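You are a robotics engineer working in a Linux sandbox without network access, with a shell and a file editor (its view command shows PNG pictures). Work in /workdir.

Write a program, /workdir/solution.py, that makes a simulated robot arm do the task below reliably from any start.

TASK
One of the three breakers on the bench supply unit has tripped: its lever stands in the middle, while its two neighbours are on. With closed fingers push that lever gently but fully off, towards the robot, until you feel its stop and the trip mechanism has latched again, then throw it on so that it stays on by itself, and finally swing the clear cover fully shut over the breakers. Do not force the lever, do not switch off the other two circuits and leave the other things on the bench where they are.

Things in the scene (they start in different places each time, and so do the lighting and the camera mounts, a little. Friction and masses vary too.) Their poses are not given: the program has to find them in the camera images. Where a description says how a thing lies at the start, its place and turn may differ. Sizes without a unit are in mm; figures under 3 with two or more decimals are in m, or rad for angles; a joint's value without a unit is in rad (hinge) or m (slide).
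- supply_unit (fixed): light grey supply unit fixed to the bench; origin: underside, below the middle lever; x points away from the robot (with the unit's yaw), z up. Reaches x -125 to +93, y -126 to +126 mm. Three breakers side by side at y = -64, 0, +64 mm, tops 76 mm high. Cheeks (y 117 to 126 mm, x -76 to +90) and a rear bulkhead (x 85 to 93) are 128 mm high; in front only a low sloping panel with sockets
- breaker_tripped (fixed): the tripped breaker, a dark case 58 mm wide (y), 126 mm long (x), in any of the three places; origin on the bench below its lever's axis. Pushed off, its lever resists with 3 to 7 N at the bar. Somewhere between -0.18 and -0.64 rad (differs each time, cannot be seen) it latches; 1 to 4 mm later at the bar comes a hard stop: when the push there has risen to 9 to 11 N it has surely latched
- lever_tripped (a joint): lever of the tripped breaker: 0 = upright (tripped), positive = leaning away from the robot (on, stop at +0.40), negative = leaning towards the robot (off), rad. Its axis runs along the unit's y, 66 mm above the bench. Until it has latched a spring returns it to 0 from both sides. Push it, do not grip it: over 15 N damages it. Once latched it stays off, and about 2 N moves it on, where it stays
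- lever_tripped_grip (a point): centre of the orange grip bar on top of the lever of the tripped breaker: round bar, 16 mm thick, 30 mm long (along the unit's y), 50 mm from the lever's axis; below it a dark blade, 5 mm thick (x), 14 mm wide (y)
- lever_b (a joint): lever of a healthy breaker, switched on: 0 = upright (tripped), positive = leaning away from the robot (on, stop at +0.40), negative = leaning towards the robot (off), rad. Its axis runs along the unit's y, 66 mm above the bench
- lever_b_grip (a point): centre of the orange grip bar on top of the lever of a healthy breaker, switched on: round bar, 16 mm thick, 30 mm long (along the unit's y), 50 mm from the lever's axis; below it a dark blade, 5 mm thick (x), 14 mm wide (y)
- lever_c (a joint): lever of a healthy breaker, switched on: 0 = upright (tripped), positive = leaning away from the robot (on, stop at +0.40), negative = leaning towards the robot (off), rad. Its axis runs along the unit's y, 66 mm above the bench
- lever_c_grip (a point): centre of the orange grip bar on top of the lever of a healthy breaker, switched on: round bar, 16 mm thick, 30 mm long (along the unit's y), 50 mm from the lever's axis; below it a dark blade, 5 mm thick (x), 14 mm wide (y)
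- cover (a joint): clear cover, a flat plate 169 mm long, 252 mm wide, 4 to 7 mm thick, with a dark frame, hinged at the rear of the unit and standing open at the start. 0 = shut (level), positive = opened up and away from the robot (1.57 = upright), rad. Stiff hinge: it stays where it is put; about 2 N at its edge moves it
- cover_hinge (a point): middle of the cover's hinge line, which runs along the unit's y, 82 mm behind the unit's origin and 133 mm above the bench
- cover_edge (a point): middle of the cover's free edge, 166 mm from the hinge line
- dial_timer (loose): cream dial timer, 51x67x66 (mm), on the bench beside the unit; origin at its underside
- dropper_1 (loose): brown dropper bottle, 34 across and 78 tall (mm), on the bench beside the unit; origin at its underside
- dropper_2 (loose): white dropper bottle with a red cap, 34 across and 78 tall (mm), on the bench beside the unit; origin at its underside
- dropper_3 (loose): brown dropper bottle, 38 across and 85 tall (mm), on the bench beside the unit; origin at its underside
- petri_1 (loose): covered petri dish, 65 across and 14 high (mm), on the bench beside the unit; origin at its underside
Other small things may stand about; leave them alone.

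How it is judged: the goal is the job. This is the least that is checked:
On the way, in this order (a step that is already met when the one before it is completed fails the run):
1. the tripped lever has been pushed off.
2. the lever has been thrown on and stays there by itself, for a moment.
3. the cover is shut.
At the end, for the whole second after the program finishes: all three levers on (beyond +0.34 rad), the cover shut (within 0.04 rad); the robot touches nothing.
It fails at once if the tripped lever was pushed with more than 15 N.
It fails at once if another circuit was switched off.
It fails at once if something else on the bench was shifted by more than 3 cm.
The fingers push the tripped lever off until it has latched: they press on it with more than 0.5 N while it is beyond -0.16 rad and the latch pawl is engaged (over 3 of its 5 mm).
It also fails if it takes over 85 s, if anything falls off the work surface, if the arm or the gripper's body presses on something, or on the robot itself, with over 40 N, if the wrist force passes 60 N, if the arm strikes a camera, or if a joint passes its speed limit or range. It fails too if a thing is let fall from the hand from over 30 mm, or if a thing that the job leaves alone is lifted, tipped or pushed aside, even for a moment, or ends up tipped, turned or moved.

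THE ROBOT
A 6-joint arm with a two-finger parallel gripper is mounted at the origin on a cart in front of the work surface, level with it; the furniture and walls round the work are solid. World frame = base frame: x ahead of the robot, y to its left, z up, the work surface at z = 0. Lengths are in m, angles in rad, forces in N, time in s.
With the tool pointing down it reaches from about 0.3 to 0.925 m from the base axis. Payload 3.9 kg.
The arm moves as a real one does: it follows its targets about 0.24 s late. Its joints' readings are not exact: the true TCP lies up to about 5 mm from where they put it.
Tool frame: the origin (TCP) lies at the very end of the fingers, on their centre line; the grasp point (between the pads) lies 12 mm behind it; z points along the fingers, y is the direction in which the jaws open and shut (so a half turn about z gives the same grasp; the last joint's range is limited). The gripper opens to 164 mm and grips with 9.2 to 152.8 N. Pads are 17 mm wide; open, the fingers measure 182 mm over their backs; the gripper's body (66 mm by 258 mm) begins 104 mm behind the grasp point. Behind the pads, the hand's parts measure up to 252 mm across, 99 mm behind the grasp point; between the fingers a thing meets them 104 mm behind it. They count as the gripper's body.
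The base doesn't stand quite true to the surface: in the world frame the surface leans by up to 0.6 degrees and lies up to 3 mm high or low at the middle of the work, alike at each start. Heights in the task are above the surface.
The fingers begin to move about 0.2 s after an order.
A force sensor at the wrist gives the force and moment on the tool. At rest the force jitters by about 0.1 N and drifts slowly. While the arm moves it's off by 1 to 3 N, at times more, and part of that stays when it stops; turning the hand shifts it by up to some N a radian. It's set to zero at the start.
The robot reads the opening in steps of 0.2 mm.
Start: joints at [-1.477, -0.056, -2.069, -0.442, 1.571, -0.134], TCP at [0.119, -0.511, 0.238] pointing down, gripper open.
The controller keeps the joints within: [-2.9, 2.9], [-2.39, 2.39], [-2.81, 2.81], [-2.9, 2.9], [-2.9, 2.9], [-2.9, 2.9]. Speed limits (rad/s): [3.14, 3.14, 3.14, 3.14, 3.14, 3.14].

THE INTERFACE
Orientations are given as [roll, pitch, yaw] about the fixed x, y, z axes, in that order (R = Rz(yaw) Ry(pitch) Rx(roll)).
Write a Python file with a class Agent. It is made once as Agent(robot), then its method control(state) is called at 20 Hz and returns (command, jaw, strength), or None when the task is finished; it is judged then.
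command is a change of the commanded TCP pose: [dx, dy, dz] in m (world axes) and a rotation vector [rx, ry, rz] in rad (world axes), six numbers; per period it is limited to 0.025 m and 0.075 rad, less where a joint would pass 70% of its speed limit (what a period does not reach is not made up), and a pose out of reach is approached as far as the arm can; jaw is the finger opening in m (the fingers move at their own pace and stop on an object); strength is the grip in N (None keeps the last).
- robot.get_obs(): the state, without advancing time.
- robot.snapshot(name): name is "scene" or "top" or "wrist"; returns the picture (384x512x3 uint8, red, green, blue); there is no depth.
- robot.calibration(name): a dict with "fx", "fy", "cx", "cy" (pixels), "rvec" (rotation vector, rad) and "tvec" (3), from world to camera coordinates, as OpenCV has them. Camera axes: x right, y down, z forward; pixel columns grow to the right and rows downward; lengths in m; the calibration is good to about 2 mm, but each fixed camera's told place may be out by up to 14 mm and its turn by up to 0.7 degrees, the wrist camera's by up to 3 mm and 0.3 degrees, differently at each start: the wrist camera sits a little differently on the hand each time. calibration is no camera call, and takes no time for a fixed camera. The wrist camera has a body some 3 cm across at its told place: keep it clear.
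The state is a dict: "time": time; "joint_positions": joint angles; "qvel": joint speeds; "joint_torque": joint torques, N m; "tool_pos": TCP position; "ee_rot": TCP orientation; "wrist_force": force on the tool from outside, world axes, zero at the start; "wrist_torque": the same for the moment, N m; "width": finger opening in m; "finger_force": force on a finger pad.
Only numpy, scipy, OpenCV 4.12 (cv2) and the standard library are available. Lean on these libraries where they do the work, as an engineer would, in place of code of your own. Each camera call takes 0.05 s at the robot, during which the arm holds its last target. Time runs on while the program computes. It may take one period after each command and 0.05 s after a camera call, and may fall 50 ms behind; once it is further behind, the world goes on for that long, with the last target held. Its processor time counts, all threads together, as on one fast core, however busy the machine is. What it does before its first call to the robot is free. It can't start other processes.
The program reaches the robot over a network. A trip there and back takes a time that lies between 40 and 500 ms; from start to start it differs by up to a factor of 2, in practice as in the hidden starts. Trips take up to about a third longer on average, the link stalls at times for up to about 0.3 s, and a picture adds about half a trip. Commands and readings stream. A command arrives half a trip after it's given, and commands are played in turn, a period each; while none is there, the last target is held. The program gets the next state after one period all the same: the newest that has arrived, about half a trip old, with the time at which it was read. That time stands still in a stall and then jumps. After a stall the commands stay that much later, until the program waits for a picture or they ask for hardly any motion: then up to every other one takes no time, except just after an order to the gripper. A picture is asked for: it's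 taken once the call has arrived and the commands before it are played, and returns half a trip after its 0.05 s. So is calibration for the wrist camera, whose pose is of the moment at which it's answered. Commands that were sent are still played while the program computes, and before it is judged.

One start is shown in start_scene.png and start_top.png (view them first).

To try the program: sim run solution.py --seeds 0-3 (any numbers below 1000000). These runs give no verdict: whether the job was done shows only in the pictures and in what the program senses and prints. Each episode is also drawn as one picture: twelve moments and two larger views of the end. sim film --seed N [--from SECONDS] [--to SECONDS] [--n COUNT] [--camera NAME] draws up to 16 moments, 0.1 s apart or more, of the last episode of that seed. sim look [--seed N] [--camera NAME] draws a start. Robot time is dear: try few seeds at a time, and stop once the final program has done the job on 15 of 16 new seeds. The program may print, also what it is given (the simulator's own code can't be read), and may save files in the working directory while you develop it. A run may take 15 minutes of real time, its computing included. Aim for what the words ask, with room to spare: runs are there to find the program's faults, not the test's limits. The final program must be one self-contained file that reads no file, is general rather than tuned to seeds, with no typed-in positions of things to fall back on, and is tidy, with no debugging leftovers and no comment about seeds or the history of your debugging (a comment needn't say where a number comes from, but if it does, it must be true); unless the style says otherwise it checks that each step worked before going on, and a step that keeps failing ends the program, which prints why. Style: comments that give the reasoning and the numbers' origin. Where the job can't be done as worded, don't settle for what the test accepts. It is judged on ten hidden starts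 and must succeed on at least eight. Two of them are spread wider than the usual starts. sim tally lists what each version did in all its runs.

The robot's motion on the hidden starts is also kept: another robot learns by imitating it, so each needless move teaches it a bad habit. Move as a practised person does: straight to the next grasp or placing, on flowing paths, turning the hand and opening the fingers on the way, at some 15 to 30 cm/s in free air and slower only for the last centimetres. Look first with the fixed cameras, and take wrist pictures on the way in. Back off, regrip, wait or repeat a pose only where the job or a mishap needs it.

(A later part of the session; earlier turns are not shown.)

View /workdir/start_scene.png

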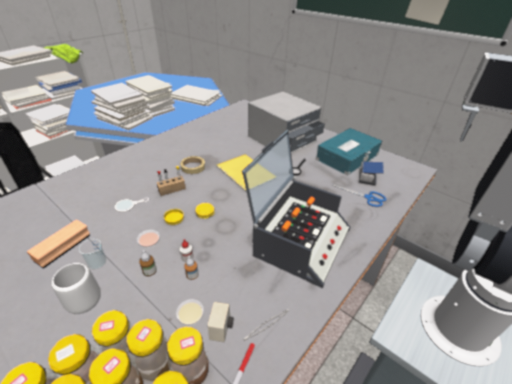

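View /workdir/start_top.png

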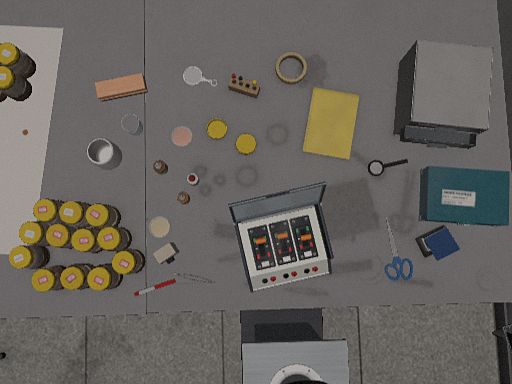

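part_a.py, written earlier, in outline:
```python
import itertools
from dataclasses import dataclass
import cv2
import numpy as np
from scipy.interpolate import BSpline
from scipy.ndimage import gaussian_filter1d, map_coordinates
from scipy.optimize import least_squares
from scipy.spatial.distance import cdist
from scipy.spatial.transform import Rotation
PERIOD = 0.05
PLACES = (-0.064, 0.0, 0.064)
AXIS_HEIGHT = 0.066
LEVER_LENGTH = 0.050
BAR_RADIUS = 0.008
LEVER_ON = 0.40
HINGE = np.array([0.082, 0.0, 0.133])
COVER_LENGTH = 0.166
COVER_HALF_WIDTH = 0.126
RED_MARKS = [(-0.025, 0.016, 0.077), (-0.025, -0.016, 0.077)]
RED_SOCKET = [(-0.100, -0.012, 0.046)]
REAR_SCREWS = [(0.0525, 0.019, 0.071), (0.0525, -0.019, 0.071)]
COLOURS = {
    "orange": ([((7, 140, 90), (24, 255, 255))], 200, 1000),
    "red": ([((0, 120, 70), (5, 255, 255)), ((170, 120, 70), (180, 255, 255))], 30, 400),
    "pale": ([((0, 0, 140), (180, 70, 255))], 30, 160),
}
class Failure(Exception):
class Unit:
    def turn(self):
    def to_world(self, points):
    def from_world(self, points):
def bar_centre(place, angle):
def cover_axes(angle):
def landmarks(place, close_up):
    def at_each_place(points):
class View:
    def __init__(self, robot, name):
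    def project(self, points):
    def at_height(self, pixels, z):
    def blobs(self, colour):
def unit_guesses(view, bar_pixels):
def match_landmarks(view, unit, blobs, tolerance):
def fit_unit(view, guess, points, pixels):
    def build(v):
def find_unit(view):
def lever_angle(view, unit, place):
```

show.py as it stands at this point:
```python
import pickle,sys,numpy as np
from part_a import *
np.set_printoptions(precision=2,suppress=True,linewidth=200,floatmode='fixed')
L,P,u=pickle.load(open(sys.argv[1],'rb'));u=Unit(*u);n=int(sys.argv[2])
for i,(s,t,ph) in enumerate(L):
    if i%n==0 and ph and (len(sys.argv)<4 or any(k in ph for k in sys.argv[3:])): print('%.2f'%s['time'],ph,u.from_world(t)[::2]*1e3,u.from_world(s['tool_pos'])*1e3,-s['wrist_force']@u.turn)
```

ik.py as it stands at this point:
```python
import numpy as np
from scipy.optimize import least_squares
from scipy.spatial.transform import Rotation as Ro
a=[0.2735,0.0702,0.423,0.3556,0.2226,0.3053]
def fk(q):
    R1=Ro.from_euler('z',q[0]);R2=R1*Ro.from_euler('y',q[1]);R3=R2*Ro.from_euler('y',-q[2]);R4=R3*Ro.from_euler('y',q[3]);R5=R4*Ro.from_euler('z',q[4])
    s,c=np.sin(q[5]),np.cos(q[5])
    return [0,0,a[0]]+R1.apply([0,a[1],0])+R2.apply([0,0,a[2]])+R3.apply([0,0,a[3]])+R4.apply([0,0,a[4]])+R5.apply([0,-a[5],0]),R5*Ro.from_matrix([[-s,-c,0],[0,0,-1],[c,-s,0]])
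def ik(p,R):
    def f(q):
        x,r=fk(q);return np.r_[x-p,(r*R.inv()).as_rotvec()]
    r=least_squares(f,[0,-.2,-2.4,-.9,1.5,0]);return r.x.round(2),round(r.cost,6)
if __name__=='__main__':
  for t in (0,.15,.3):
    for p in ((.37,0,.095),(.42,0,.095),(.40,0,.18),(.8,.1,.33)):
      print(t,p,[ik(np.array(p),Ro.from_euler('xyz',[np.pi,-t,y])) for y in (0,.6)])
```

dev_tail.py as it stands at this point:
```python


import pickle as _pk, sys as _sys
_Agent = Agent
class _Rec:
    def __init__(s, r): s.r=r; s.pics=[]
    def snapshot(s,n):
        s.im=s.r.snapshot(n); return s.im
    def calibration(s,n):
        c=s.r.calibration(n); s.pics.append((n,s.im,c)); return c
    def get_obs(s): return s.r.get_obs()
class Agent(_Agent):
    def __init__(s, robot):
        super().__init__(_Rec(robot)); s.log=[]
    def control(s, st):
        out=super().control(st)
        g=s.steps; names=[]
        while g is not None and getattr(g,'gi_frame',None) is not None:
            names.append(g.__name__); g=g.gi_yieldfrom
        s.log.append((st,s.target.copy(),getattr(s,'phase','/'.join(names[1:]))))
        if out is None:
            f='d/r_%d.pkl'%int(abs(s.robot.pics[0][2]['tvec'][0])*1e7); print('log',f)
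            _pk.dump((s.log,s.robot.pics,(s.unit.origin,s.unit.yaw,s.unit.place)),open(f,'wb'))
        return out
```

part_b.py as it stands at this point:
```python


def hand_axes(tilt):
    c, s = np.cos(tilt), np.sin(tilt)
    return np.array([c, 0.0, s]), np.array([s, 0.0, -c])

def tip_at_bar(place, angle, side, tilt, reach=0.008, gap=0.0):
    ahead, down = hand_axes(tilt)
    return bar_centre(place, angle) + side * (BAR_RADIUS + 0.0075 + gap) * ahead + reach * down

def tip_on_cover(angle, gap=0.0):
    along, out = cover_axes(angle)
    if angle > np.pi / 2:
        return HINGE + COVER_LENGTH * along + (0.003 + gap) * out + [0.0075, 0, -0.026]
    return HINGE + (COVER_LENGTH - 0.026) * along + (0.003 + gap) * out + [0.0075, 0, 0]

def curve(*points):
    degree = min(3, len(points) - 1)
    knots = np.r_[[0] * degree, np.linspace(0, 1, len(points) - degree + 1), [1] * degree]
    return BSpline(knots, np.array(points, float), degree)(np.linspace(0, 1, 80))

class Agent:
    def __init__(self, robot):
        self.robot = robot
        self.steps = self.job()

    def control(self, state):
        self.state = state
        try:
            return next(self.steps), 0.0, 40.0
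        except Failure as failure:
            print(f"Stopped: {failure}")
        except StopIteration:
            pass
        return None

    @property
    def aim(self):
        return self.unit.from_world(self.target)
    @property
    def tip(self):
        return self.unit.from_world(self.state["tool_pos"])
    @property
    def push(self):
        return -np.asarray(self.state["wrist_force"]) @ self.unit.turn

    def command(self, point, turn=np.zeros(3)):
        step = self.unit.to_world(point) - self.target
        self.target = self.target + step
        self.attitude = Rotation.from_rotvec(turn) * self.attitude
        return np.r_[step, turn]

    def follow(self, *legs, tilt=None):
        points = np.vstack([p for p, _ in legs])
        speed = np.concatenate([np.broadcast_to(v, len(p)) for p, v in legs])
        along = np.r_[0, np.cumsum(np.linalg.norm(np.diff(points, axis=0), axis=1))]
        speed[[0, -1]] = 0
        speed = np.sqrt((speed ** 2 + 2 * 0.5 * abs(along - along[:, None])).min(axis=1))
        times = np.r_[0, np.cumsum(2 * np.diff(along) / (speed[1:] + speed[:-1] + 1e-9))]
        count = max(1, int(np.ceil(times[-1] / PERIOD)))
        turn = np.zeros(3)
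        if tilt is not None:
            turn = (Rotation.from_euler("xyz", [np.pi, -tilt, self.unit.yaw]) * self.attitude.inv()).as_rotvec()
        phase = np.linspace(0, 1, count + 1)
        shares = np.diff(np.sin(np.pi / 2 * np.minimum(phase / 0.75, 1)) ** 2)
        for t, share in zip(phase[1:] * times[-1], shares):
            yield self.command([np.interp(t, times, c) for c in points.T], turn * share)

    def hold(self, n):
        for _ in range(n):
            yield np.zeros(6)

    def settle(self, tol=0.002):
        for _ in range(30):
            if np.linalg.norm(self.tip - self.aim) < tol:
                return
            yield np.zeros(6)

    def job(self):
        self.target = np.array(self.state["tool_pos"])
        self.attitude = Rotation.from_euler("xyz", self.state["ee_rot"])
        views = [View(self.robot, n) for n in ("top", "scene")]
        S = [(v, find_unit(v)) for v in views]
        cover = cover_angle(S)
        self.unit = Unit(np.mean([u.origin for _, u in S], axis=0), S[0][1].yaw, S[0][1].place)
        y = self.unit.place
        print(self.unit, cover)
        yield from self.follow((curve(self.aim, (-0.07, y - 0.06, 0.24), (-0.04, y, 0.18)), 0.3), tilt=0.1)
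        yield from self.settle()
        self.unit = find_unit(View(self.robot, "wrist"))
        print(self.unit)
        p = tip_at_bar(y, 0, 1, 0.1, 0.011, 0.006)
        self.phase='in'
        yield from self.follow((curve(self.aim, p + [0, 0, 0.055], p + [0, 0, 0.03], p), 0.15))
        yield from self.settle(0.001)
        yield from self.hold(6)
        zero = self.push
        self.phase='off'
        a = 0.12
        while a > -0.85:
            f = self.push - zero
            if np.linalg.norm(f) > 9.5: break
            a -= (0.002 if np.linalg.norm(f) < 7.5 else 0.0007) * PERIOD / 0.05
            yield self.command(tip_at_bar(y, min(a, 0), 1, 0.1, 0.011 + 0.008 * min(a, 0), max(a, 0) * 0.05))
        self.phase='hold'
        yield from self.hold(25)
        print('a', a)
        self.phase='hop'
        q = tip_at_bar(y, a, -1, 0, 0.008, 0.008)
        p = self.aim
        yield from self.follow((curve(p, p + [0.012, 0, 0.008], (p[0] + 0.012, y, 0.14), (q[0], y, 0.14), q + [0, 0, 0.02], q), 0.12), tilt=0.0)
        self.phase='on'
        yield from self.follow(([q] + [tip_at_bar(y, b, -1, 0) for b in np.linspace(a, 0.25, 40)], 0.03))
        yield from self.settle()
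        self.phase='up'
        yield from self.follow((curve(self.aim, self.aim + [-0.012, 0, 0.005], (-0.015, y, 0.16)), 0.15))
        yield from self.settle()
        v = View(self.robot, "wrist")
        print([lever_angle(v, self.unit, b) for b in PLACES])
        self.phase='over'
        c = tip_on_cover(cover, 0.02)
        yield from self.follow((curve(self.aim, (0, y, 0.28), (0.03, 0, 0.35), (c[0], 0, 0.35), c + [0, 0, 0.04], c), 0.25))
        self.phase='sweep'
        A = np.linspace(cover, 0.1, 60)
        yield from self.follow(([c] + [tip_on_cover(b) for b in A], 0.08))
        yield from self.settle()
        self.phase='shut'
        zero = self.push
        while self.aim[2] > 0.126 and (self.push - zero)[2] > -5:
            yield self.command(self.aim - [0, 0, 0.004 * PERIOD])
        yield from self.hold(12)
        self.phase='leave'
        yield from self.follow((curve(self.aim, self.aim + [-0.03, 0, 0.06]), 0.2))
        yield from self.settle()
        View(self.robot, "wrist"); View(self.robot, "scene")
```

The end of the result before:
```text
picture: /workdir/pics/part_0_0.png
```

```bash
cd /workdir; cat > dev_tail.py <<'E'


import pickle as _pk
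_Agent = Agent
class _Rec:
    def __init__(s, r): s.r=r; s.f=None
    def snapshot(s,n):
        s.im=s.r.snapshot(n); return s.im
    def calibration(s,n):
        c=s.r.calibration(n)
        if s.f is None:
            f='d/r_%d.pkl'%int(abs(c['tvec'][0])*1e7); print('log',f); s.f=open(f,'wb',buffering=0)
        s.f.write(_pk.dumps(('pic',n,s.im,c))); return c
    def get_obs(s): return s.r.get_obs()
class Agent(_Agent):
    def __init__(s, robot):
        super().__init__(_Rec(robot))
    def control(s, st):
        out=super().control(st)
        g=s.steps; names=[]
        while g is not None and getattr(g,'gi_frame',None) is not None:
            names.append(g.__name__); g=g.gi_yieldfrom
        s.robot.f.write(_pk.dumps(('st',st,s.target.copy(),getattr(s,'phase','/'.join(names[1:])),(s.unit.origin,s.unit.yaw,s.unit.place))))
        return out
E
cat > lg.py <<'E'
import pickle,numpy as np
from part_a import Unit
def load(f):
    L=[];P=[]
    with open(f,'rb') as h:
        while True:
            try: r=pickle.load(h)
            except Exception: break
            if r[0]=='pic': P.append(r[1:])
            else: L.append(r[1:4]); u=r[4]
    return L,P,Unit(*u)
class Fake:
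    def __init__(s,im,c): s.im,s.c=im,c
    def snapshot(s,n): return s.im
    def calibration(s,n): return s.c
E
cat > show.py <<'E'
import sys
from lg import *
np.set_printoptions(precision=2,suppress=True,linewidth=200,floatmode='fixed')
L,P,u=load(sys.argv[1]);n=int(sys.argv[2])
for i,(s,t,ph) in enumerate(L):
    if i%n==0 and ph and (len(sys.argv)<4 or any(k in ph for k in sys.argv[3:])): print('%.2f'%s['time'],ph[-14:],u.from_world(t)[::2]*1e3,u.from_world(s['tool_pos'])[::2]*1e3,-s['wrist_force']@u.turn)
E
python3 - <<'E'
s=open('part_b.py').read()
s=s.replace("np.linspace(a, 0.25, 40)], 0.03))\n        yield from self.settle()\n","""np.linspace(a, 0.34, 40)], 0.03))
        yield from self.settle(0.0005)
        self.phase='on2'
        b = 0.34
        while b < 0.55 and np.linalg.norm(self.push - zero) < 5.5:
            b += 0.001
            yield self.command(tip_at_bar(y, b, -1, 0))
        print('b', b)
        yield from self.hold(14)
""").replace("0.004 * PERIOD","0.001 * PERIOD").replace("cover, 0.1, 60","cover, 0.04, 60").replace("        yield from self.settle()\n        self.phase='shut'","        yield from self.settle(0.0005)\n        self.phase='shut'")
open('part_b.py','w').write(s)
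E
cat part_a.py part_b.py dev_tail.py > dev.py; sim run dev.py --seeds 0; python3 show.py d/r_1539073.pkl 3 in off hold hop on sweep shut leave
```

```text
seed 0: ran (51.9 s)
  peaks (forces smoothed over 0.04 s; joint_speed as a share of its limit): {'wrist_N': 19.26, 'joint_speed': 0.28}
  printed:
    log d/r_1539073.pkl
    Unit(origin=array([0.50522567, 0.05989428, 0.        ]), yaw=np.float64(-0.3156545207480521), place=0.064) 1.7700000000000007
    Unit(origin=array([5.03811570e-01, 5.99704176e-02, 6.93823178e-05]), yaw=np.float64(-0.31033172194833725), place=0.064)
    a -0.4731000000000004
    b 0.4490000000000001
    [np.float64(0.38500000000000123), np.float64(0.3800000000000011), np.float64(0.3800000000000011)]
seed 0 drawn, picture: /workdir/pics/film_9_0.png
1 run
4.38 in [-37.17 179.60] [-38.62 180.96] [0.91 0.45 0.41]
5.11 in [-29.57 177.20] [-38.11 180.40] [0.96 0.81 0.01]
5.26 in [-12.37 170.32] [-38.09 180.39] [1.02 0.83 0.12]
5.40 in [  5.72 158.80] [-36.95 180.00] [1.81 0.30 0.38]
5.56 in [ 18.24 141.57] [-29.60 177.71] [ 1.59  0.38 -0.63]
5.67 in [ 22.23 121.48] [-19.15 173.59] [ 0.81  0.40 -0.64]
5.86 in [ 22.49 109.49] [  0.28 161.75] [ 0.36  0.66 -0.53]
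6.00 in [ 22.49 107.20] [ 12.48 147.38] [0.39 0.20 0.20]
6.13 in [ 22.49 107.20] [ 19.95 132.67] [0.60 0.83 0.30]
6.27 in [ 22.49 107.20] [ 22.50 119.92] [0.84 0.97 0.89]
6.46 in [ 22.49 107.20] [ 22.91 111.00] [0.90 0.62 0.57]
6.61 in [ 22.49 107.20] [ 22.88 108.92] [0.86 0.34 0.36]
6.75 in [ 22.49 107.20] [ 22.83 108.23] [ 0.78  0.19 -0.11]
6.91 in [ 22.49 107.20] [ 22.75 107.90] [1.22 0.27 0.19]
7.05 in [ 22.49 107.20] [ 22.72 107.78] [0.92 0.50 0.03]
7.19 off [ 22.19 107.17] [ 22.67 107.70] [ 0.91  0.31 -0.02]
7.35 off [ 21.89 107.14] [ 22.68 107.69] [ 0.95  0.02 -0.03]
7.47 off [ 21.60 107.11] [ 22.64 107.66] [0.86 0.27 0.27]
7.64 off [ 21.30 107.08] [ 22.41 107.45] [0.78 0.11 0.15]
7.81 off [ 21.00 107.05] [ 22.11 107.22] [0.67 0.22 0.35]
7.96 off [ 20.70 107.02] [ 21.86 107.08] [0.78 0.32 0.18]
8.09 off [ 20.40 106.99] [ 21.69 107.25] [0.74 0.07 0.02]
8.25 off [ 20.10 106.96] [ 21.36 107.40] [ 0.70  0.50 -0.15]
8.41 off [ 19.80 106.93] [ 21.00 107.45] [ 0.88  0.57 -0.03]
8.55 off [ 19.51 106.90] [ 20.69 107.44] [0.91 0.44 0.12]
8.70 off [ 19.21 106.87] [ 20.38 107.42] [0.69 0.43 0.09]
8.86 off [ 18.91 106.84] [ 20.06 107.39] [0.57 0.49 0.28]
8.95 off [ 18.61 106.81] [ 19.94 107.42] [0.63 0.58 0.01]
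9.11 off [ 18.31 106.78] [ 19.71 107.45] [-0.23  0.91  0.03]
9.30 off [ 18.01 106.75] [ 19.43 107.51] [-1.72  0.66  0.07]
9.44 off [ 17.71 106.72] [ 19.22 107.54] [-2.67  0.30 -0.04]
9.61 off [ 17.42 106.69] [ 18.97 107.57] [-4.42  0.15  0.13]
9.75 off [ 17.12 106.66] [ 18.71 107.58] [-4.17  0.59 -0.64]
9.91 off [ 16.82 106.63] [ 18.47 107.62] [-4.26  0.56 -1.21]
10.06 off [ 16.52 106.60] [ 18.21 107.65] [-4.52  0.16 -1.75]
10.21 off [ 16.22 106.65] [ 17.96 107.70] [-4.29  0.42 -1.88]
10.32 off [ 15.91 106.69] [ 17.74 107.67] [-4.39  0.74 -2.15]
10.50 off [ 15.61 106.74] [ 17.47 107.74] [-4.37  0.37 -2.58]
10.62 off [ 15.30 106.78] [ 17.22 107.74] [-4.28  0.53 -2.77]
10.80 off [ 15.00 106.82] [ 16.86 107.78] [-4.21  0.61 -2.96]
10.95 off [ 14.69 106.86] [ 16.53 107.80] [-4.34  0.52 -3.50]
11.11 off [ 14.39 106.89] [ 16.20 107.83] [-4.13  0.63 -3.34]
11.26 off [ 14.08 106.93] [ 15.88 107.86] [-4.23  0.92 -3.80]
11.41 off [ 13.78 106.96] [ 15.53 107.85] [-4.37  0.86 -4.20]
11.56 off [ 13.47 106.99] [ 15.21 107.88] [-4.08  0.82 -4.77]
11.71 off [ 13.17 107.02] [ 14.88 107.89] [-4.16  0.69 -5.15]
11.86 off [ 13.06 107.03] [ 14.56 107.90] [-4.22  0.52 -5.18]
11.99 off [ 12.96 107.04] [ 14.27 107.92] [-4.37  0.56 -4.99]
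12.12 off [ 12.65 107.06] [ 13.99 107.93] [-4.28  0.83 -5.03]
12.31 off [ 12.42 107.08] [ 13.75 107.94] [-4.00  0.74 -4.96]
12.46 off [ 12.11 107.11] [ 13.58 107.95] [-3.88  0.64 -4.79]
12.55 off [ 11.81 107.13] [ 13.45 107.97] [-4.11  0.70 -5.02]
12.74 off [ 11.50 107.15] [ 13.12 107.98] [-4.18  0.68 -4.98]
12.91 off [ 11.20 107.16] [ 12.78 107.97] [-4.12  0.80 -4.77]
13.05 off [ 10.90 107.18] [ 12.50 107.99] [-4.17  0.80 -4.83]
13.18 off [ 10.60 107.19] [ 12.22 107.99] [-4.02  0.63 -4.91]
13.35 off [ 10.29 107.20] [ 11.85 107.99] [-3.92  0.86 -5.12]
13.47 off [  9.99 107.21] [ 11.57 107.99] [-3.63  0.97 -4.84]
13.64 off [  9.69 107.22] [ 11.20 107.99] [-4.03  0.95 -4.67]
13.81 off [  9.39 107.23] [ 10.85 107.99] [-3.98  0.75 -4.89]
13.95 off [  9.08 107.23] [ 10.56 107.98] [-3.85  0.65 -4.89]
14.08 off [  8.78 107.24] [ 10.26 107.96] [-3.87  0.59 -5.20]
14.25 off [  8.48 107.24] [  9.89 107.96] [-3.55  0.65 -5.32]
14.39 off [  8.18 107.24] [  9.59 107.94] [-3.18  0.68 -5.24]
14.55 off [  7.88 107.23] [  9.11 107.76] [-2.78  0.49 -4.68]
14.71 off [  7.58 107.23] [  8.55 107.56] [-2.39  0.18 -3.63]
14.85 off [  7.28 107.22] [  8.21 107.50] [-2.21  0.26 -3.26]
14.98 off [  6.98 107.22] [  7.97 107.49] [-1.78 -0.12 -2.65]
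15.16 off [  6.68 107.21] [  7.63 107.49] [-1.64 -0.13 -1.93]
15.30 off [  6.38 107.20] [  7.31 107.46] [-1.66 -0.05 -1.41]
15.43 off [  6.08 107.18] [  7.07 107.47] [-1.62 -0.01 -1.06]
15.60 off [  5.79 107.17] [  6.72 107.45] [-1.41  0.37 -0.30]
15.76 off [  5.49 107.15] [  6.39 107.43] [-1.53 -0.22  0.34]
15.91 off [  5.19 107.13] [  6.13 107.44] [-0.97 -0.31  1.17]
16.06 off [  4.89 107.11] [  5.86 107.42] [-1.24 -0.01  1.73]
16.19 off [  4.60 107.09] [  5.63 107.46] [-1.47  0.04  1.92]
16.32 off [  4.30 107.07] [  5.43 107.53] [-0.73  0.31  1.49]
16.51 off [  4.01 107.04] [  5.14 107.56] [-1.20  0.21  1.88]
16.66 off [  3.71 107.02] [  4.87 107.55] [-1.51  0.19  2.07]
16.78 off [  3.41 106.99] [  4.64 107.54] [-1.58  0.30  2.27]
16.95 off [  3.12 106.96] [  4.31 107.51] [-1.88  0.35  2.29]
17.10 off [  2.83 106.92] [  4.02 107.48] [-1.94  0.11  2.22]
17.25 off [  2.53 106.89] [  3.73 107.47] [-1.39  0.32  2.35]
17.38 off [  2.24 106.85] [  3.47 107.45] [-2.01  0.51  2.29]
17.55 off [  1.95 106.82] [  3.13 107.39] [-1.85  0.60  2.56]
17.71 off [  1.66 106.78] [  2.82 107.38] [-1.42  0.88  2.55]
17.85 off [  1.36 106.74] [  2.53 107.32] [-1.39  0.42  2.67]
18.01 off [  1.07 106.69] [  2.23 107.29] [-1.58  0.62  2.12]
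18.14 off [  0.78 106.65] [  1.96 107.27] [-1.61  0.61  1.90]
18.27 off [  0.49 106.60] [  1.69 107.23] [-1.65  0.54  2.43]
18.38 off [  0.20 106.56] [  1.51 107.19] [-1.77  0.50  2.28]
18.58 off [ -0.08 106.51] [  1.12 107.14] [-2.23  0.66  2.38]
18.74 off [ -0.37 106.46] [  0.81 107.09] [-2.09  0.58  2.50]
18.90 off [ -0.66 106.40] [  0.50 107.04] [-1.98  0.55  2.50]
19.05 off [ -0.95 106.35] [  0.20 107.00] [-2.33  0.67  2.34]
19.21 off [ -1.23 106.29] [ -0.09 106.93] [-2.27  0.52  2.82]
19.35 off [ -1.52 106.23] [ -0.38 106.88] [-2.50  0.41  3.08]
19.51 off [ -1.80 106.18] [ -0.65 106.86] [-2.35  0.62  2.55]
19.66 off [ -2.09 106.11] [ -0.94 106.78] [-2.51  0.12  2.76]
19.81 off [ -2.37 106.05] [ -1.20 106.71] [-3.17  0.06  3.21]
19.95 off [ -2.65 105.99] [ -1.49 106.66] [-2.85  0.37  3.10]
20.10 off [ -2.94 105.92] [ -1.79 106.60] [-2.63  0.31  2.78]
20.25 off [ -3.22 105.85] [ -2.09 106.52] [-2.84  0.24  3.18]
20.39 off [ -3.50 105.78] [ -2.34 106.46] [-2.94  0.42  3.00]
20.53 off [ -3.78 105.71] [ -2.60 106.43] [-3.13  0.28  3.17]
20.68 off [ -4.06 105.64] [ -2.89 106.34] [-2.95  0.40  3.09]
20.86 off [ -4.34 105.56] [ -3.22 106.27] [-3.08  0.54  3.02]
21.00 off [ -4.62 105.49] [ -3.48 106.22] [-2.68  0.59  3.00]
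21.11 off [ -4.89 105.41] [ -3.69 106.14] [-2.90  0.56  2.90]
21.31 off [ -5.17 105.33] [ -4.10 106.04] [-2.43  0.54  3.06]
21.46 off [ -5.44 105.25] [ -4.35 105.98] [-2.60  0.09  3.16]
21.61 off [ -5.72 105.17] [ -4.63 105.89] [-2.54  0.30  3.16]
21.70 off [ -5.99 105.08] [ -4.80 105.85] [-2.50  0.48  3.18]
21.91 off [ -6.27 105.00] [ -5.13 105.77] [-3.50  0.09  3.42]
22.03 off [ -6.48 104.93] [ -5.23 105.76] [-5.09 -0.38  4.36]
22.15 off [ -6.58 104.90] [ -5.29 105.78] [-6.31 -0.82  5.83]
22.36 hold [ -6.64 104.88] [ -5.43 105.77] [-8.98 -1.67  7.49]
22.51 hold [ -6.64 104.88] [ -5.47 105.79] [-10.36  -2.13   8.60]
22.66 hold [ -6.64 104.88] [ -5.52 105.79] [-11.38  -2.22   9.38]
22.79 hold [ -6.64 104.88] [ -5.55 105.78] [-11.96  -2.44   9.94]
22.95 hold [ -6.64 104.88] [ -5.56 105.79] [-12.02  -2.48   9.90]
23.11 hold [ -6.64 104.88] [ -5.57 105.77] [-12.28  -2.47   9.95]
23.23 hold [ -6.64 104.88] [ -5.57 105.78] [-12.33  -2.37   9.82]
23.40 hold [ -6.64 104.88] [ -5.57 105.77] [-12.32  -2.52   9.87]
23.56 hold [ -6.64 104.88] [ -5.58 105.76] [-12.32  -2.44   9.87]
23.68 hop [ -2.53 108.30] [ -5.57 105.77] [-12.27  -2.29   9.81]
23.85 hop [  2.77 122.17] [ -5.57 105.78] [-12.24  -2.53  10.02]
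23.99 hop [ -7.17 135.60] [ -5.64 105.79] [-13.32  -2.85  11.74]
24.06 hop [-24.29 138.62] [ -5.33 106.18] [-5.01 -0.60  5.72]
24.30 hop [-40.75 133.55] [ -0.97 117.53] [0.13 0.60 0.43]
24.43 hop [-46.06 117.33] [ -1.53 125.63] [ 0.64  0.65 -0.87]
24.59 hop [-46.28 104.91] [ -5.57 132.07] [ 0.08 -0.03 -0.69]
24.75 on [-45.54 102.51] [-16.39 137.09] [ 0.52  0.67 -0.59]
24.88 on [-43.32 102.51] [-28.40 135.91] [ 1.48  0.25 -1.05]
25.03 on [-41.10 102.51] [-39.62 125.86] [1.10 0.31 0.10]
25.20 on [-38.89 102.51] [-44.21 112.73] [1.06 0.63 0.37]
25.33 on [-35.36 103.89] [-45.06 106.78] [1.31 0.55 0.55]
25.49 on [-31.21 105.46] [-44.35 104.05] [ 0.57 -0.04 -0.21]
25.65 on [-26.94 106.67] [-43.09 102.64] [0.88 0.52 0.05]
25.78 on [-22.58 107.49] [-40.57 102.88] [ 1.06  0.18 -0.05]
25.78 on [-18.17 107.93] [-40.57 102.88] [ 1.06  0.18 -0.05]
26.09 on [-13.73 107.97] [-33.26 105.16] [0.88 0.81 0.02]
26.26 on [ -9.31 107.61] [-28.82 106.52] [ 2.31  0.62 -1.10]
26.41 on [ -4.94 106.87] [-24.52 107.49] [ 1.99  0.71 -0.87]
26.56 on [ -0.64 105.74] [-20.17 108.06] [ 1.86  0.09 -0.64]
26.71 on [  1.17 105.14] [-15.76 108.27] [ 1.64  0.46 -0.34]
26.86 on [  1.17 105.14] [-11.33 108.13] [ 1.69  0.71 -0.21]
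26.92 on [  1.17 105.14] [ -9.62 107.95] [ 1.23  0.39 -0.02]
27.16 on [  1.17 105.14] [ -2.96 106.55] [ 0.82  0.66 -0.07]
27.31 on [  1.17 105.14] [ -0.48 105.74] [0.70 0.47 0.48]
27.46 on [  1.17 105.14] [  0.69 105.61] [0.89 0.54 0.09]
27.61 on [  1.17 105.14] [  1.12 105.61] [ 1.05  0.47 -0.10]
27.76 on [  1.17 105.14] [  1.25 105.60] [1.03 0.22 0.04]
27.87 on [  1.17 105.14] [  1.30 105.60] [ 1.05  0.61 -0.04]
28.05 on [  1.17 105.14] [  1.32 105.60] [ 1.10  0.49 -0.11]
28.19 on2 [  1.22 105.12] [  1.34 105.59] [ 1.22  0.56 -0.18]
28.36 on2 [  1.36 105.07] [  1.33 105.60] [ 0.94  0.26 -0.10]
28.42 on2 [  1.50 105.02] [  1.34 105.60] [ 1.32  0.30 -0.26]
28.42 on2 [  1.64 104.97] [  1.34 105.60] [ 1.32  0.30 -0.26]
28.80 on2 [  1.79 104.92] [  1.43 105.58] [0.89 0.28 0.04]
28.96 on2 [  1.93 104.86] [  1.56 105.54] [1.01 0.30 0.07]
29.11 on2 [  2.07 104.81] [  1.74 105.46] [ 1.06  0.59 -0.14]
29.23 on2 [  2.21 104.76] [  1.88 105.41] [1.00 0.42 0.06]
29.40 on2 [  2.35 104.71] [  2.05 105.36] [0.89 0.53 0.01]
29.52 on2 [  2.49 104.65] [  2.15 105.30] [ 1.18  0.31 -0.06]
29.68 on2 [  2.63 104.60] [  2.31 105.24] [0.98 0.43 0.23]
29.85 on2 [  2.77 104.54] [  2.46 105.20] [0.84 0.12 0.24]
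30.01 on2 [  2.91 104.49] [  2.60 105.13] [0.91 0.37 0.04]
30.15 on2 [  3.05 104.43] [  2.74 105.07] [ 1.03  0.61 -0.09]
30.15 on2 [  3.19 104.38] [  2.74 105.07] [ 1.03  0.61 -0.09]
30.45 on2 [  3.32 104.32] [  3.03 104.97] [0.89 0.43 0.05]
30.61 on2 [  3.46 104.26] [  3.14 104.91] [ 0.83  0.43 -0.03]
30.74 on2 [  3.60 104.21] [  3.29 104.87] [ 1.12  0.30 -0.12]
30.90 on2 [  3.74 104.15] [  3.45 104.82] [ 0.84  0.39 -0.17]
31.03 on2 [  3.88 104.09] [  3.56 104.75] [ 1.04  0.56 -0.12]
31.19 on2 [  4.02 104.03] [  3.72 104.70] [0.74 0.45 0.02]
31.36 on2 [  4.15 103.97] [  3.87 104.62] [ 0.79  0.42 -0.22]
31.51 on2 [  4.29 103.92] [  4.00 104.56] [ 0.88  0.28 -0.21]
31.65 on2 [  4.43 103.86] [  4.14 104.52] [ 0.74  0.62 -0.06]
31.80 on2 [  4.57 103.80] [  4.28 104.45] [ 0.76  0.66 -0.25]
31.82 on2 [  4.71 103.74] [  4.28 104.45] [ 0.70  0.40 -0.29]
32.07 on2 [  4.84 103.67] [  4.52 104.37] [ 0.74  0.39 -0.06]
32.23 on2 [  4.98 103.61] [  4.63 104.31] [ 0.93  0.39 -0.17]
32.39 on2 [  5.12 103.55] [  4.81 104.23] [ 0.83  0.24 -0.25]
32.54 on2 [  5.25 103.49] [  4.98 104.16] [ 0.99  0.33 -0.17]
32.70 on2 [  5.39 103.43] [  5.14 104.10] [ 0.71  0.47 -0.14]
32.86 on2 [  5.53 103.36] [  5.25 104.02] [ 1.07  0.40 -0.18]
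32.99 on2 [  5.66 103.30] [  5.37 103.97] [ 0.88  0.61 -0.09]
33.13 on2 [  5.80 103.24] [  5.51 103.91] [ 0.84  0.33 -0.09]
33.31 on2 [  5.93 103.17] [  5.66 103.86] [ 0.88  0.35 -0.17]
33.42 on2 [  6.07 103.11] [  5.75 103.80] [ 1.55  0.46 -1.07]
33.57 on2 [  6.20 103.04] [  5.82 103.73] [ 3.41  0.74 -2.71]
33.74 on2 [  6.20 103.04] [  5.91 103.69] [ 6.40  1.60 -5.21]
33.88 on2 [  6.20 103.04] [  5.96 103.64] [ 8.18  1.96 -7.48]
34.00 on2 [  6.20 103.04] [  6.02 103.62] [ 9.39  2.45 -9.25]
34.19 on2 [  6.20 103.04] [  6.03 103.59] [ 10.54   2.70 -10.18]
38.38 sweep [139.05 266.35] [140.08 301.27] [0.04 1.27 0.36]
38.53 sweep [133.21 267.52] [143.83 282.32] [0.72 0.40 0.16]
38.67 sweep [127.37 268.70] [143.87 272.59] [ 0.54 -0.10  1.04]
38.81 sweep [117.75 270.59] [141.16 268.37] [0.66 0.46 0.71]
38.95 sweep [105.95 272.21] [136.77 267.96] [ 0.41 -0.07  0.06]
39.12 sweep [ 94.05 272.95] [130.93 268.79] [1.14 0.15 0.10]
39.24 sweep [ 82.14 272.83] [126.99 269.60] [-0.62  1.29  0.19]
39.41 sweep [ 70.27 271.70] [117.41 271.33] [-0.87  1.71  0.58]
39.57 sweep [ 58.55 269.56] [105.73 272.64] [-0.29  0.99  1.12]
39.70 sweep [ 47.05 266.44] [ 95.24 273.15] [-1.56  0.58  0.51]
39.88 sweep [ 35.86 262.35] [ 80.67 272.75] [-1.09  0.78  1.12]
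40.02 sweep [ 25.06 257.31] [ 70.31 271.77] [-0.83  0.53  1.02]
40.17 sweep [ 14.72 251.38] [ 58.06 269.51] [-0.99  0.14  0.34]
40.31 sweep [  4.93 244.59] [ 47.92 266.78] [-0.61  0.14  0.93]
40.48 sweep [ -4.25 237.00] [ 35.54 262.19] [-1.02  0.58  0.52]
40.61 sweep [-12.75 228.65] [ 25.99 257.73] [-0.72  0.41  0.59]
40.74 sweep [-20.52 219.61] [ 16.79 252.52] [-0.65  0.54 -0.10]
40.92 sweep [-27.48 209.95] [  4.85 244.27] [-0.29  0.59  0.24]
41.08 sweep [-33.61 199.72] [ -4.72 236.17] [-0.37  0.57 -0.43]
41.21 sweep [-38.84 189.02] [-11.75 229.20] [-0.21  0.57 -0.30]
41.34 sweep [-43.14 177.90] [-18.68 221.23] [-0.37  0.07 -0.08]
41.53 sweep [-46.47 166.46] [-27.56 208.88] [-0.30  0.71 -0.56]
41.67 sweep [-48.82 154.78] [-33.11 199.75] [ 0.00  1.05 -0.56]
41.83 sweep [-50.03 144.77] [-38.26 188.91] [ 0.44  1.00 -0.43]
41.95 sweep [-50.27 141.60] [-41.87 179.45] [-0.06  1.19 -0.52]
42.13 sweep [-50.27 141.60] [-45.92 165.34] [-0.06  1.09 -0.47]
42.27 sweep [-50.27 141.60] [-48.08 154.79] [-0.02  0.74 -0.23]
42.38 sweep [-50.27 141.60] [-49.07 149.04] [ 0.15  0.36 -0.21]
42.57 sweep [-50.27 141.60] [-49.84 143.83] [ 0.55  0.85 -0.39]
42.71 sweep [-50.27 141.60] [-49.96 142.74] [ 0.11  0.68 -0.65]
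42.88 sweep [-50.27 141.60] [-50.02 142.30] [ 0.13  0.38 -0.55]
43.02 sweep [-50.27 141.60] [-50.06 142.15] [ 0.05  0.56 -0.50]
43.16 sweep [-50.27 141.60] [-50.07 142.11] [ 0.21  0.23 -0.66]
43.33 sweep [-50.27 141.60] [-50.09 142.08] [ 0.12  0.21 -0.82]
43.48 shut [-50.27 141.55] [-50.10 142.07] [ 0.28  0.20 -0.71]
43.63 shut [-50.27 141.40] [-50.10 142.07] [ 0.23  0.34 -0.58]
43.77 shut [-50.27 141.25] [-50.10 142.06] [-0.01  0.20 -0.58]
43.88 shut [-50.27 141.10] [-50.10 142.05] [ 0.27  0.42 -0.64]
44.07 shut [-50.27 140.95] [-50.12 141.91] [ 0.17  0.25 -0.55]
44.23 shut [-50.27 140.80] [-50.12 141.76] [ 0.11  0.26 -0.71]
44.38 shut [-50.27 140.65] [-50.12 141.61] [ 0.33  0.36 -0.50]
44.51 shut [-50.27 140.50] [-50.13 141.46] [ 0.50  0.22 -0.34]
44.67 shut [-50.27 140.35] [-50.14 141.29] [ 0.68  0.23 -0.43]
44.80 shut [-50.27 140.20] [-50.13 141.18] [ 0.96  0.37 -0.57]
44.98 shut [-50.27 140.05] [-50.15 140.98] [ 0.90  0.17 -0.35]
45.12 shut [-50.27 139.90] [-50.16 140.82] [ 0.99  0.41 -0.55]
45.28 shut [-50.27 139.75] [-50.15 140.68] [ 1.05  0.26 -0.55]
45.42 shut [-50.27 139.60] [-50.14 140.53] [ 1.45  0.37 -0.56]
45.52 shut [-50.27 139.45] [-50.15 140.43] [ 1.27  0.50 -0.49]
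45.72 shut [-50.27 139.30] [-50.14 140.26] [ 1.23  0.20 -0.49]
45.86 shut [-50.27 139.15] [-50.12 140.13] [ 1.44  0.42 -0.47]
46.02 shut [-50.27 139.00] [-50.11 139.98] [ 1.27  0.50 -0.56]
46.18 shut [-50.27 138.85] [-50.12 139.79] [ 1.49  0.57 -0.47]
46.31 shut [-50.27 138.70] [-50.10 139.69] [ 1.33  0.54 -0.42]
46.47 shut [-50.27 138.55] [-50.11 139.51] [ 1.09  0.47 -0.41]
46.62 shut [-50.27 138.40] [-50.11 139.37] [ 1.25  0.91 -0.42]
46.78 shut [-50.27 138.25] [-50.10 139.23] [ 1.47  0.36 -0.53]
46.93 shut [-50.27 138.10] [-50.11 139.06] [ 1.29  0.43 -0.66]
47.08 shut [-50.27 137.95] [-50.09 138.93] [ 1.44  0.54 -0.63]
47.23 shut [-50.27 137.80] [-50.10 138.77] [ 1.59  0.24 -0.67]
47.34 shut [-50.27 137.65] [-50.08 138.67] [ 1.46  0.35 -0.64]
47.53 shut [-50.27 137.50] [-50.07 138.52] [ 3.89  1.31 -4.09]
47.68 shut [-50.27 137.50] [-50.06 138.46] [ 7.20  1.82 -8.54]
47.83 shut [-50.27 137.50] [-50.04 138.41] [  9.48   2.59 -11.49]
47.98 shut [-50.27 137.50] [-50.02 138.38] [ 11.15   3.88 -13.90]
48.10 shut [-50.27 137.50] [-50.02 138.36] [ 11.69   3.90 -14.76]
48.27 leave [-52.67 142.30] [-50.01 138.36] [ 12.16   4.20 -15.18]
48.42 leave [-59.87 156.70] [-50.00 138.37] [ 12.50   3.92 -15.33]
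48.58 leave [-70.67 178.29] [-50.09 138.50] [ 2.51  1.33 -4.99]
48.73 leave [-77.86 192.69] [-53.39 141.15] [0.41 0.73 1.34]
48.88 leave [-80.27 197.50] [-58.38 152.79] [0.33 0.83 1.04]
49.02 leave [-80.27 197.50] [-65.81 168.84] [-0.08  0.49 -0.23]
49.17 leave [-80.27 197.50] [-73.14 184.04] [ 1.42  0.32 -0.67]
49.28 leave [-80.27 197.50] [-76.66 190.99] [ 1.15  0.40 -0.58]
49.48 leave [-80.27 197.50] [-79.37 196.16] [ 0.84  0.50 -0.30]
```

```bash
cd /workdir; cp d/r_1539073.pkl d/slow0.pkl; cat > an.py <<'E'
from lg import *
from ik import *
np.set_printoptions(precision=2,suppress=True,linewidth=200,floatmode='fixed')
L,P,u=load('d/slow0.pkl')
def jac(q):
    p,R=fk(q);J=np.zeros((6,6))
    for i in range(6):
        d=np.zeros(6);d[i]=1e-6;p2,R2=fk(q+d);J[:,i]=np.r_[p2-p,(R2*R.inv()).as_rotvec()]/1e-6
    return J
z=None
for i,(s,t,ph) in enumerate(L):
    if ph not in('off','hold','on2','shut'): continue
    if z is None: z=s['wrist_force']
    if i%8: continue
    q=s['joint_positions'];J=jac(q);R=Ro.from_euler('xyz',[np.pi,-.1 if ph in('off','hold') else 0,u.yaw if ph not in('off','hold') else -.31565])
    e=np.r_[L[i-10][1]-s['tool_pos'],(R*Ro.from_euler('xyz',s['ee_rot']).inv()).as_rotvec()]
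    F=-(np.mean([l[0]['wrist_force'] for l in L[i-1:i+2]],0)-z)
    print('%.1f'%s['time'],ph,'F',F@u.turn,'e',e[:3]@u.turn*1e3,'eq',np.linalg.solve(J,e)[:5]*1e3,'tau',(J[:3].T@F)[:5],'M',(s['wrist_torque']@u.turn)[1].round(2))
print(J[:3])
T=np.array([l[0]['time'] for l in L]);d=np.diff(T);print((d==0).mean(),np.percentile(d,[1,10,50,90,99]))
E
python3 an.py
```

```text
7.2 off F [-0.09  0.20 -0.10] e [-0.18  0.36 -0.49] eq [0.43 1.14 0.54 0.41 0.54] tau [ 0.12  0.06 -0.05  0.03  0.07] M 0.27
7.6 off F [-0.29  0.04  0.02] e [-0.11  0.45 -0.35] eq [0.54 0.97 0.72 0.52 0.51] tau [ 0.10  0.03 -0.14  0.07  0.05] M 0.27
8.0 off F [-0.39  0.09  0.05] e [-0.19  0.76 -0.01] eq [1.14 0.35 0.67 0.47 0.47] tau [ 0.15  0.02 -0.16  0.08  0.07] M 0.26
8.4 off F [-0.31  0.33 -0.15] e [-0.20  0.45 -0.42] eq [0.66 1.02 0.57 0.43 0.42] tau [ 0.25  0.11 -0.15  0.08  0.13] M 0.27
8.8 off F [-0.46  0.24 -0.00] e [-0.15  0.33 -0.45] eq [0.46 1.08 0.55 0.42 0.36] tau [ 0.24  0.05 -0.19  0.09  0.12] M 0.26
9.2 off F [-1.83  0.71 -0.08] e [-0.37  0.31 -0.61] eq [0.59 1.05 0.26 0.56 0.34] tau [ 0.84  0.28 -0.84  0.41  0.42] M -0.18
9.6 off F [-5.38 -0.02 -0.10] e [-0.56  0.37 -0.77] eq [0.59 1.14 0.19 0.90 0.78] tau [ 1.47  0.87 -2.89  1.42  0.65] M -1.05
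10.0 off F [-5.51  0.27 -1.73] e [-0.70  0.35 -0.92] eq [0.59 1.25 0.05 0.99 0.92] tau [ 1.64  1.77 -3.62  1.83  0.77] M -1.09
10.4 off F [-5.43  0.46 -2.48] e [-0.88  0.33 -1.08] eq [ 0.64  1.27 -0.20  1.11  1.01] tau [ 1.71  2.15 -3.87  1.97  0.82] M -1.11
10.8 off F [-5.26  0.39 -3.12] e [-0.85  0.33 -1.10] eq [ 0.61  1.37 -0.08  1.20  1.03] tau [ 1.63  2.48 -4.09  2.10  0.79] M -1.12
11.2 off F [-5.27  0.52 -3.67] e [-0.79  0.32 -1.06] eq [ 0.58  1.37 -0.00  1.17  0.97] tau [ 1.69  2.77 -4.31  2.22  0.84] M -1.14
11.6 off F [-5.18  0.58 -5.13] e [-0.75  0.32 -0.99] eq [ 0.58  1.28 -0.04  1.03  0.91] tau [ 1.70  3.55 -4.90  2.56  0.86] M -1.16
12.0 off F [-5.46  0.48 -5.08] e [-0.69  0.30 -0.94] eq [0.54 1.27 0.02 0.98 0.85] tau [ 1.73  3.57 -5.05  2.63  0.87] M -1.14
12.4 off F [-5.20  0.48 -4.97] e [-0.64  0.30 -0.93] eq [0.52 1.31 0.09 0.97 0.81] tau [ 1.66  3.47 -4.86  2.53  0.84] M -1.1
12.8 off F [-5.22  0.40 -5.01] e [-0.61  0.31 -0.90] eq [0.55 1.31 0.14 0.94 0.77] tau [ 1.62  3.49 -4.91  2.56  0.82] M -1.09
13.2 off F [-5.18  0.50 -5.08] e [-0.61  0.31 -0.85] eq [0.56 1.20 0.06 0.84 0.75] tau [ 1.66  3.51 -4.90  2.55  0.84] M -1.06
13.6 off F [-4.98  0.64 -4.85] e [-0.51  0.31 -0.81] eq [0.52 1.27 0.23 0.82 0.68] tau [ 1.67  3.35 -4.65  2.42  0.86] M -1.07
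14.0 off F [-4.95  0.40 -5.17] e [-0.46  0.32 -0.77] eq [0.49 1.30 0.31 0.79 0.69] tau [ 1.55  3.53 -4.84  2.52  0.79] M -1.11
14.4 off F [-4.35  0.64 -5.15] e [-0.41  0.30 -0.71] eq [0.46 1.23 0.28 0.65 0.62] tau [ 1.50  3.40 -4.45  2.33  0.78] M -0.92
14.8 off F [-3.36 -0.02 -3.46] e [ 0.06  0.40 -0.28] eq [0.34 1.09 0.76 0.09 0.52] tau [ 0.91  2.38 -3.32  1.73  0.45] M -0.58
15.2 off F [-2.68 -0.19 -1.90] e [ 0.06  0.41 -0.24] eq [0.41 1.04 0.80 0.15 0.43] tau [ 0.65  1.44 -2.31  1.19  0.30] M -0.44
15.6 off F [-2.55  0.08 -0.27] e [ 0.06  0.42 -0.24] eq [0.45 1.02 0.78 0.11 0.37] tau [ 0.74  0.53 -1.45  0.72  0.34] M -0.29
16.0 off F [-2.21 -0.27  1.35] e [ 0.05  0.39 -0.24] eq [0.45 1.01 0.75 0.13 0.30] tau [ 0.48 -0.38 -0.62  0.26  0.18] M -0.22
16.4 off F [-2.04  0.24  1.53] e [-0.16  0.38 -0.39] eq [0.56 1.00 0.48 0.24 0.38] tau [ 0.67 -0.53 -0.33  0.12  0.30] M -0.21
16.8 off F [-2.72 -0.03  2.11] e [-0.24  0.40 -0.47] eq [0.54 1.05 0.42 0.33 0.57] tau [ 0.74 -0.72 -0.50  0.18  0.31] M -0.34
17.2 off F [-2.77  0.21  2.12] e [-0.20  0.39 -0.45] eq [0.50 1.08 0.48 0.33 0.55] tau [ 0.86 -0.74 -0.46  0.16  0.38] M -0.36
17.6 off F [-2.88  0.42  2.38] e [-0.23  0.38 -0.48] eq [0.50 1.08 0.44 0.35 0.58] tau [ 0.99 -0.87 -0.35  0.10  0.45] M -0.34
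18.0 off F [-2.70  0.36  2.19] e [-0.19  0.37 -0.46] eq [0.46 1.11 0.50 0.34 0.56] tau [ 0.91 -0.79 -0.36  0.11  0.41] M -0.33
18.4 off F [-2.96  0.36  2.22] e [-0.24  0.38 -0.47] eq [0.52 1.05 0.40 0.33 0.55] tau [ 0.98 -0.77 -0.48  0.17  0.44] M -0.39
18.8 off F [-3.13  0.33  2.31] e [-0.23  0.39 -0.49] eq [0.50 1.11 0.45 0.35 0.59] tau [ 1.01 -0.78 -0.54  0.19  0.45] M -0.42
19.2 off F [-3.35  0.30  2.64] e [-0.18  0.38 -0.46] eq [0.47 1.12 0.54 0.39 0.58] tau [ 1.06 -0.92 -0.52  0.17  0.47] M -0.48
19.6 off F [-3.68  0.05  2.62] e [-0.19  0.39 -0.47] eq [0.47 1.14 0.52 0.35 0.59] tau [ 1.03 -0.84 -0.76  0.29  0.45] M -0.56
20.0 off F [-4.01  0.05  2.95] e [-0.23  0.40 -0.47] eq [0.52 1.10 0.44 0.30 0.59] tau [ 1.12 -0.96 -0.79  0.29  0.48] M -0.64
20.4 off F [-4.06  0.22  2.92] e [-0.22  0.40 -0.45] eq [0.52 1.06 0.45 0.31 0.60] tau [ 1.22 -0.95 -0.79  0.29  0.54] M -0.63
20.8 off F [-4.07  0.24  2.97] e [-0.19  0.38 -0.47] eq [0.48 1.13 0.52 0.35 0.57] tau [ 1.23 -0.97 -0.77  0.28  0.54] M -0.61
21.1 off F [-4.04  0.27  2.93] e [-0.30  0.40 -0.50] eq [0.58 1.07 0.26 0.17 0.58] tau [ 1.23 -0.96 -0.76  0.28  0.55] M -0.63
21.6 off F [-3.51  0.09  2.90] e [-0.17  0.38 -0.45] eq [0.46 1.14 0.55 0.34 0.56] tau [ 1.00 -1.01 -0.55  0.17  0.43] M -0.59
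22.0 off F [-5.65 -0.40  3.98] e [-0.35  0.41 -0.55] eq [0.55 1.08 0.32 0.44 0.74] tau [ 1.37 -1.22 -1.31  0.50  0.55] M -1.07
22.4 hold F [-10.74  -2.03   7.92] e [-0.82  0.49 -0.79] eq [ 0.77  0.90 -0.14  0.93  1.25] tau [ 2.02 -2.41 -2.66  1.02  0.70] M -2.38
22.8 hold F [-13.11  -2.69   9.72] e [-1.09  0.53 -0.90] eq [ 0.93  0.75 -0.48  1.09  1.46] tau [ 2.37 -2.96 -3.27  1.26  0.79] M -2.97
23.2 hold F [-13.35  -2.59   9.67] e [-1.07  0.54 -0.89] eq [ 0.89  0.76 -0.38  1.21  1.52] tau [ 2.48 -2.90 -3.40  1.32  0.85] M -3.04
28.4 on2 F [-0.02  0.15 -0.28] e [-0.16  0.38 -0.45] eq [0.46 1.20 0.55 0.27 0.55] tau [ 0.07  0.14 -0.10  0.05  0.04] M 0.03
28.8 on2 F [-0.15  0.17 -0.08] e [-0.12  0.33 -0.49] eq [0.33 1.30 0.60 0.28 0.55] tau [ 0.12  0.06 -0.08  0.04  0.07] M 0.02
29.2 on2 F [-0.14  0.36 -0.15] e [-0.13  0.39 -0.47] eq [0.45 1.29 0.63 0.28 0.56] tau [ 0.20  0.08 -0.06  0.03  0.12] M 0.03
29.6 on2 F [-0.00  0.34 -0.03] e [-0.14  0.39 -0.48] eq [0.44 1.29 0.62 0.29 0.56] tau [ 0.16 -0.01  0.06 -0.03  0.10] M 0.03
30.0 on2 F [-0.15  0.13 -0.08] e [-0.16  0.37 -0.46] eq [0.44 1.21 0.56 0.30 0.56] tau [ 0.10  0.05 -0.08  0.04  0.06] M 0.02
30.4 on2 F [-0.22  0.19 -0.03] e [-0.12  0.39 -0.46] eq [0.44 1.29 0.64 0.28 0.56] tau [ 0.15  0.04 -0.09  0.05  0.08] M 0.02
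30.8 on2 F [-0.13  0.12 -0.23] e [-0.14  0.37 -0.47] eq [0.43 1.26 0.60 0.29 0.54] tau [ 0.09  0.14 -0.14  0.07  0.05] M 0.02
31.2 on2 F [-0.33  0.27 -0.28] e [-0.16  0.37 -0.48] eq [0.45 1.23 0.57 0.32 0.54] tau [ 0.22  0.19 -0.24  0.12  0.11] M 0.03
31.6 on2 F [-0.32  0.28 -0.29] e [-0.12  0.37 -0.48] eq [0.42 1.32 0.64 0.27 0.54] tau [ 0.22  0.19 -0.23  0.12  0.12] M 0.02
32.0 on2 F [-0.37  0.23 -0.36] e [-0.15  0.38 -0.48] eq [0.46 1.26 0.59 0.30 0.55] tau [ 0.21  0.24 -0.31  0.16  0.11] M 0.02
32.4 on2 F [-0.33  0.16 -0.29] e [-0.15  0.40 -0.47] eq [0.44 1.27 0.60 0.28 0.64] tau [ 0.17  0.20 -0.27  0.14  0.09] M 0.02
32.8 on2 F [-0.14  0.14 -0.27] e [-0.20  0.39 -0.46] eq [0.46 1.15 0.51 0.32 0.64] tau [ 0.10  0.16 -0.16  0.08  0.06] M 0.03
33.2 on2 F [-0.19  0.21 -0.37] e [-0.16  0.41 -0.46] eq [0.44 1.21 0.60 0.32 0.66] tau [ 0.15  0.21 -0.22  0.11  0.08] M 0.02
33.6 on2 F [ 2.42  0.61 -3.05] e [-0.06  0.38 -0.47] eq [0.34 1.39 0.69 0.18 0.63] tau [-0.38  1.22  0.08 -0.07 -0.12] M 0.67
34.0 on2 F [ 8.17  2.11 -9.04] e [ 0.11  0.28 -0.52] eq [ 0.09  1.70  0.86 -0.04  0.55] tau [-1.26  3.45  0.83 -0.53 -0.38] M 2.23
43.8 shut F [-1.01  0.00 -0.73] e [-0.17  0.34 -0.47] eq [ 0.58  1.32  0.26 -0.05  0.38] tau [ 0.21  0.46 -0.88  0.46  0.10] M -0.13
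44.2 shut F [-0.94  0.02 -0.79] e [-0.15  0.38 -0.45] eq [ 0.61  1.36  0.29 -0.11  0.42] tau [ 0.21  0.48 -0.87  0.45  0.10] M -0.09
44.6 shut F [-0.44  0.11 -0.66] e [-0.14  0.36 -0.46] eq [ 0.57  1.37  0.30 -0.12  0.39] tau [ 0.14  0.35 -0.53  0.26  0.08] M -0.02
45.0 shut F [-0.22 -0.02 -0.54] e [-0.12  0.36 -0.43] eq [ 0.56  1.34  0.33 -0.11  0.39] tau [ 0.04  0.27 -0.37  0.18  0.02] M 0.06
45.4 shut F [ 0.18  0.25 -0.63] e [-0.15  0.35 -0.49] eq [ 0.59  1.43  0.24 -0.20  0.37] tau [ 0.07  0.25 -0.16  0.06  0.06] M 0.14
45.8 shut F [ 0.28  0.25 -0.63] e [-0.15  0.35 -0.48] eq [ 0.56  1.39  0.25 -0.18  0.40] tau [ 0.04  0.24 -0.11  0.04  0.05] M 0.17
46.2 shut F [ 0.40  0.39 -0.72] e [-0.14  0.35 -0.44] eq [ 0.57  1.32  0.34 -0.00  0.38] tau [ 0.08  0.26 -0.06  0.01  0.07] M 0.19
46.6 shut F [ 0.19  0.51 -0.59] e [-0.15  0.35 -0.45] eq [ 0.59  1.34  0.30 -0.07  0.36] tau [ 0.17  0.23 -0.09  0.03  0.13] M 0.18
47.0 shut F [ 0.20  0.27 -0.71] e [-0.17  0.34 -0.48] eq [ 0.57  1.35  0.25 -0.09  0.37] tau [ 0.07  0.29 -0.19  0.08  0.06] M 0.19
47.3 shut F [ 0.34  0.23 -0.88] e [-0.18  0.37 -0.53] eq [ 0.60  1.48  0.20 -0.24  0.43] tau [ 0.02  0.35 -0.19  0.07  0.03] M 0.18
47.8 shut F [  7.70   2.28 -10.56] e [-0.23  0.33 -0.69] eq [ 0.56  1.80  0.21 -0.16  0.42] tau [-0.68  3.74 -0.52 -0.09 -0.08] M 2.22
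[[-0.07 -0.14  0.56 -0.30 -0.00  0.00]
 [ 0.46 -0.00  0.01 -0.00  0.31  0.00]
 [ 0.00 -0.46  0.47 -0.22 -0.00  0.00]]
0.033542976939203356 [0.00 0.03 0.05 0.07 0.16]
```

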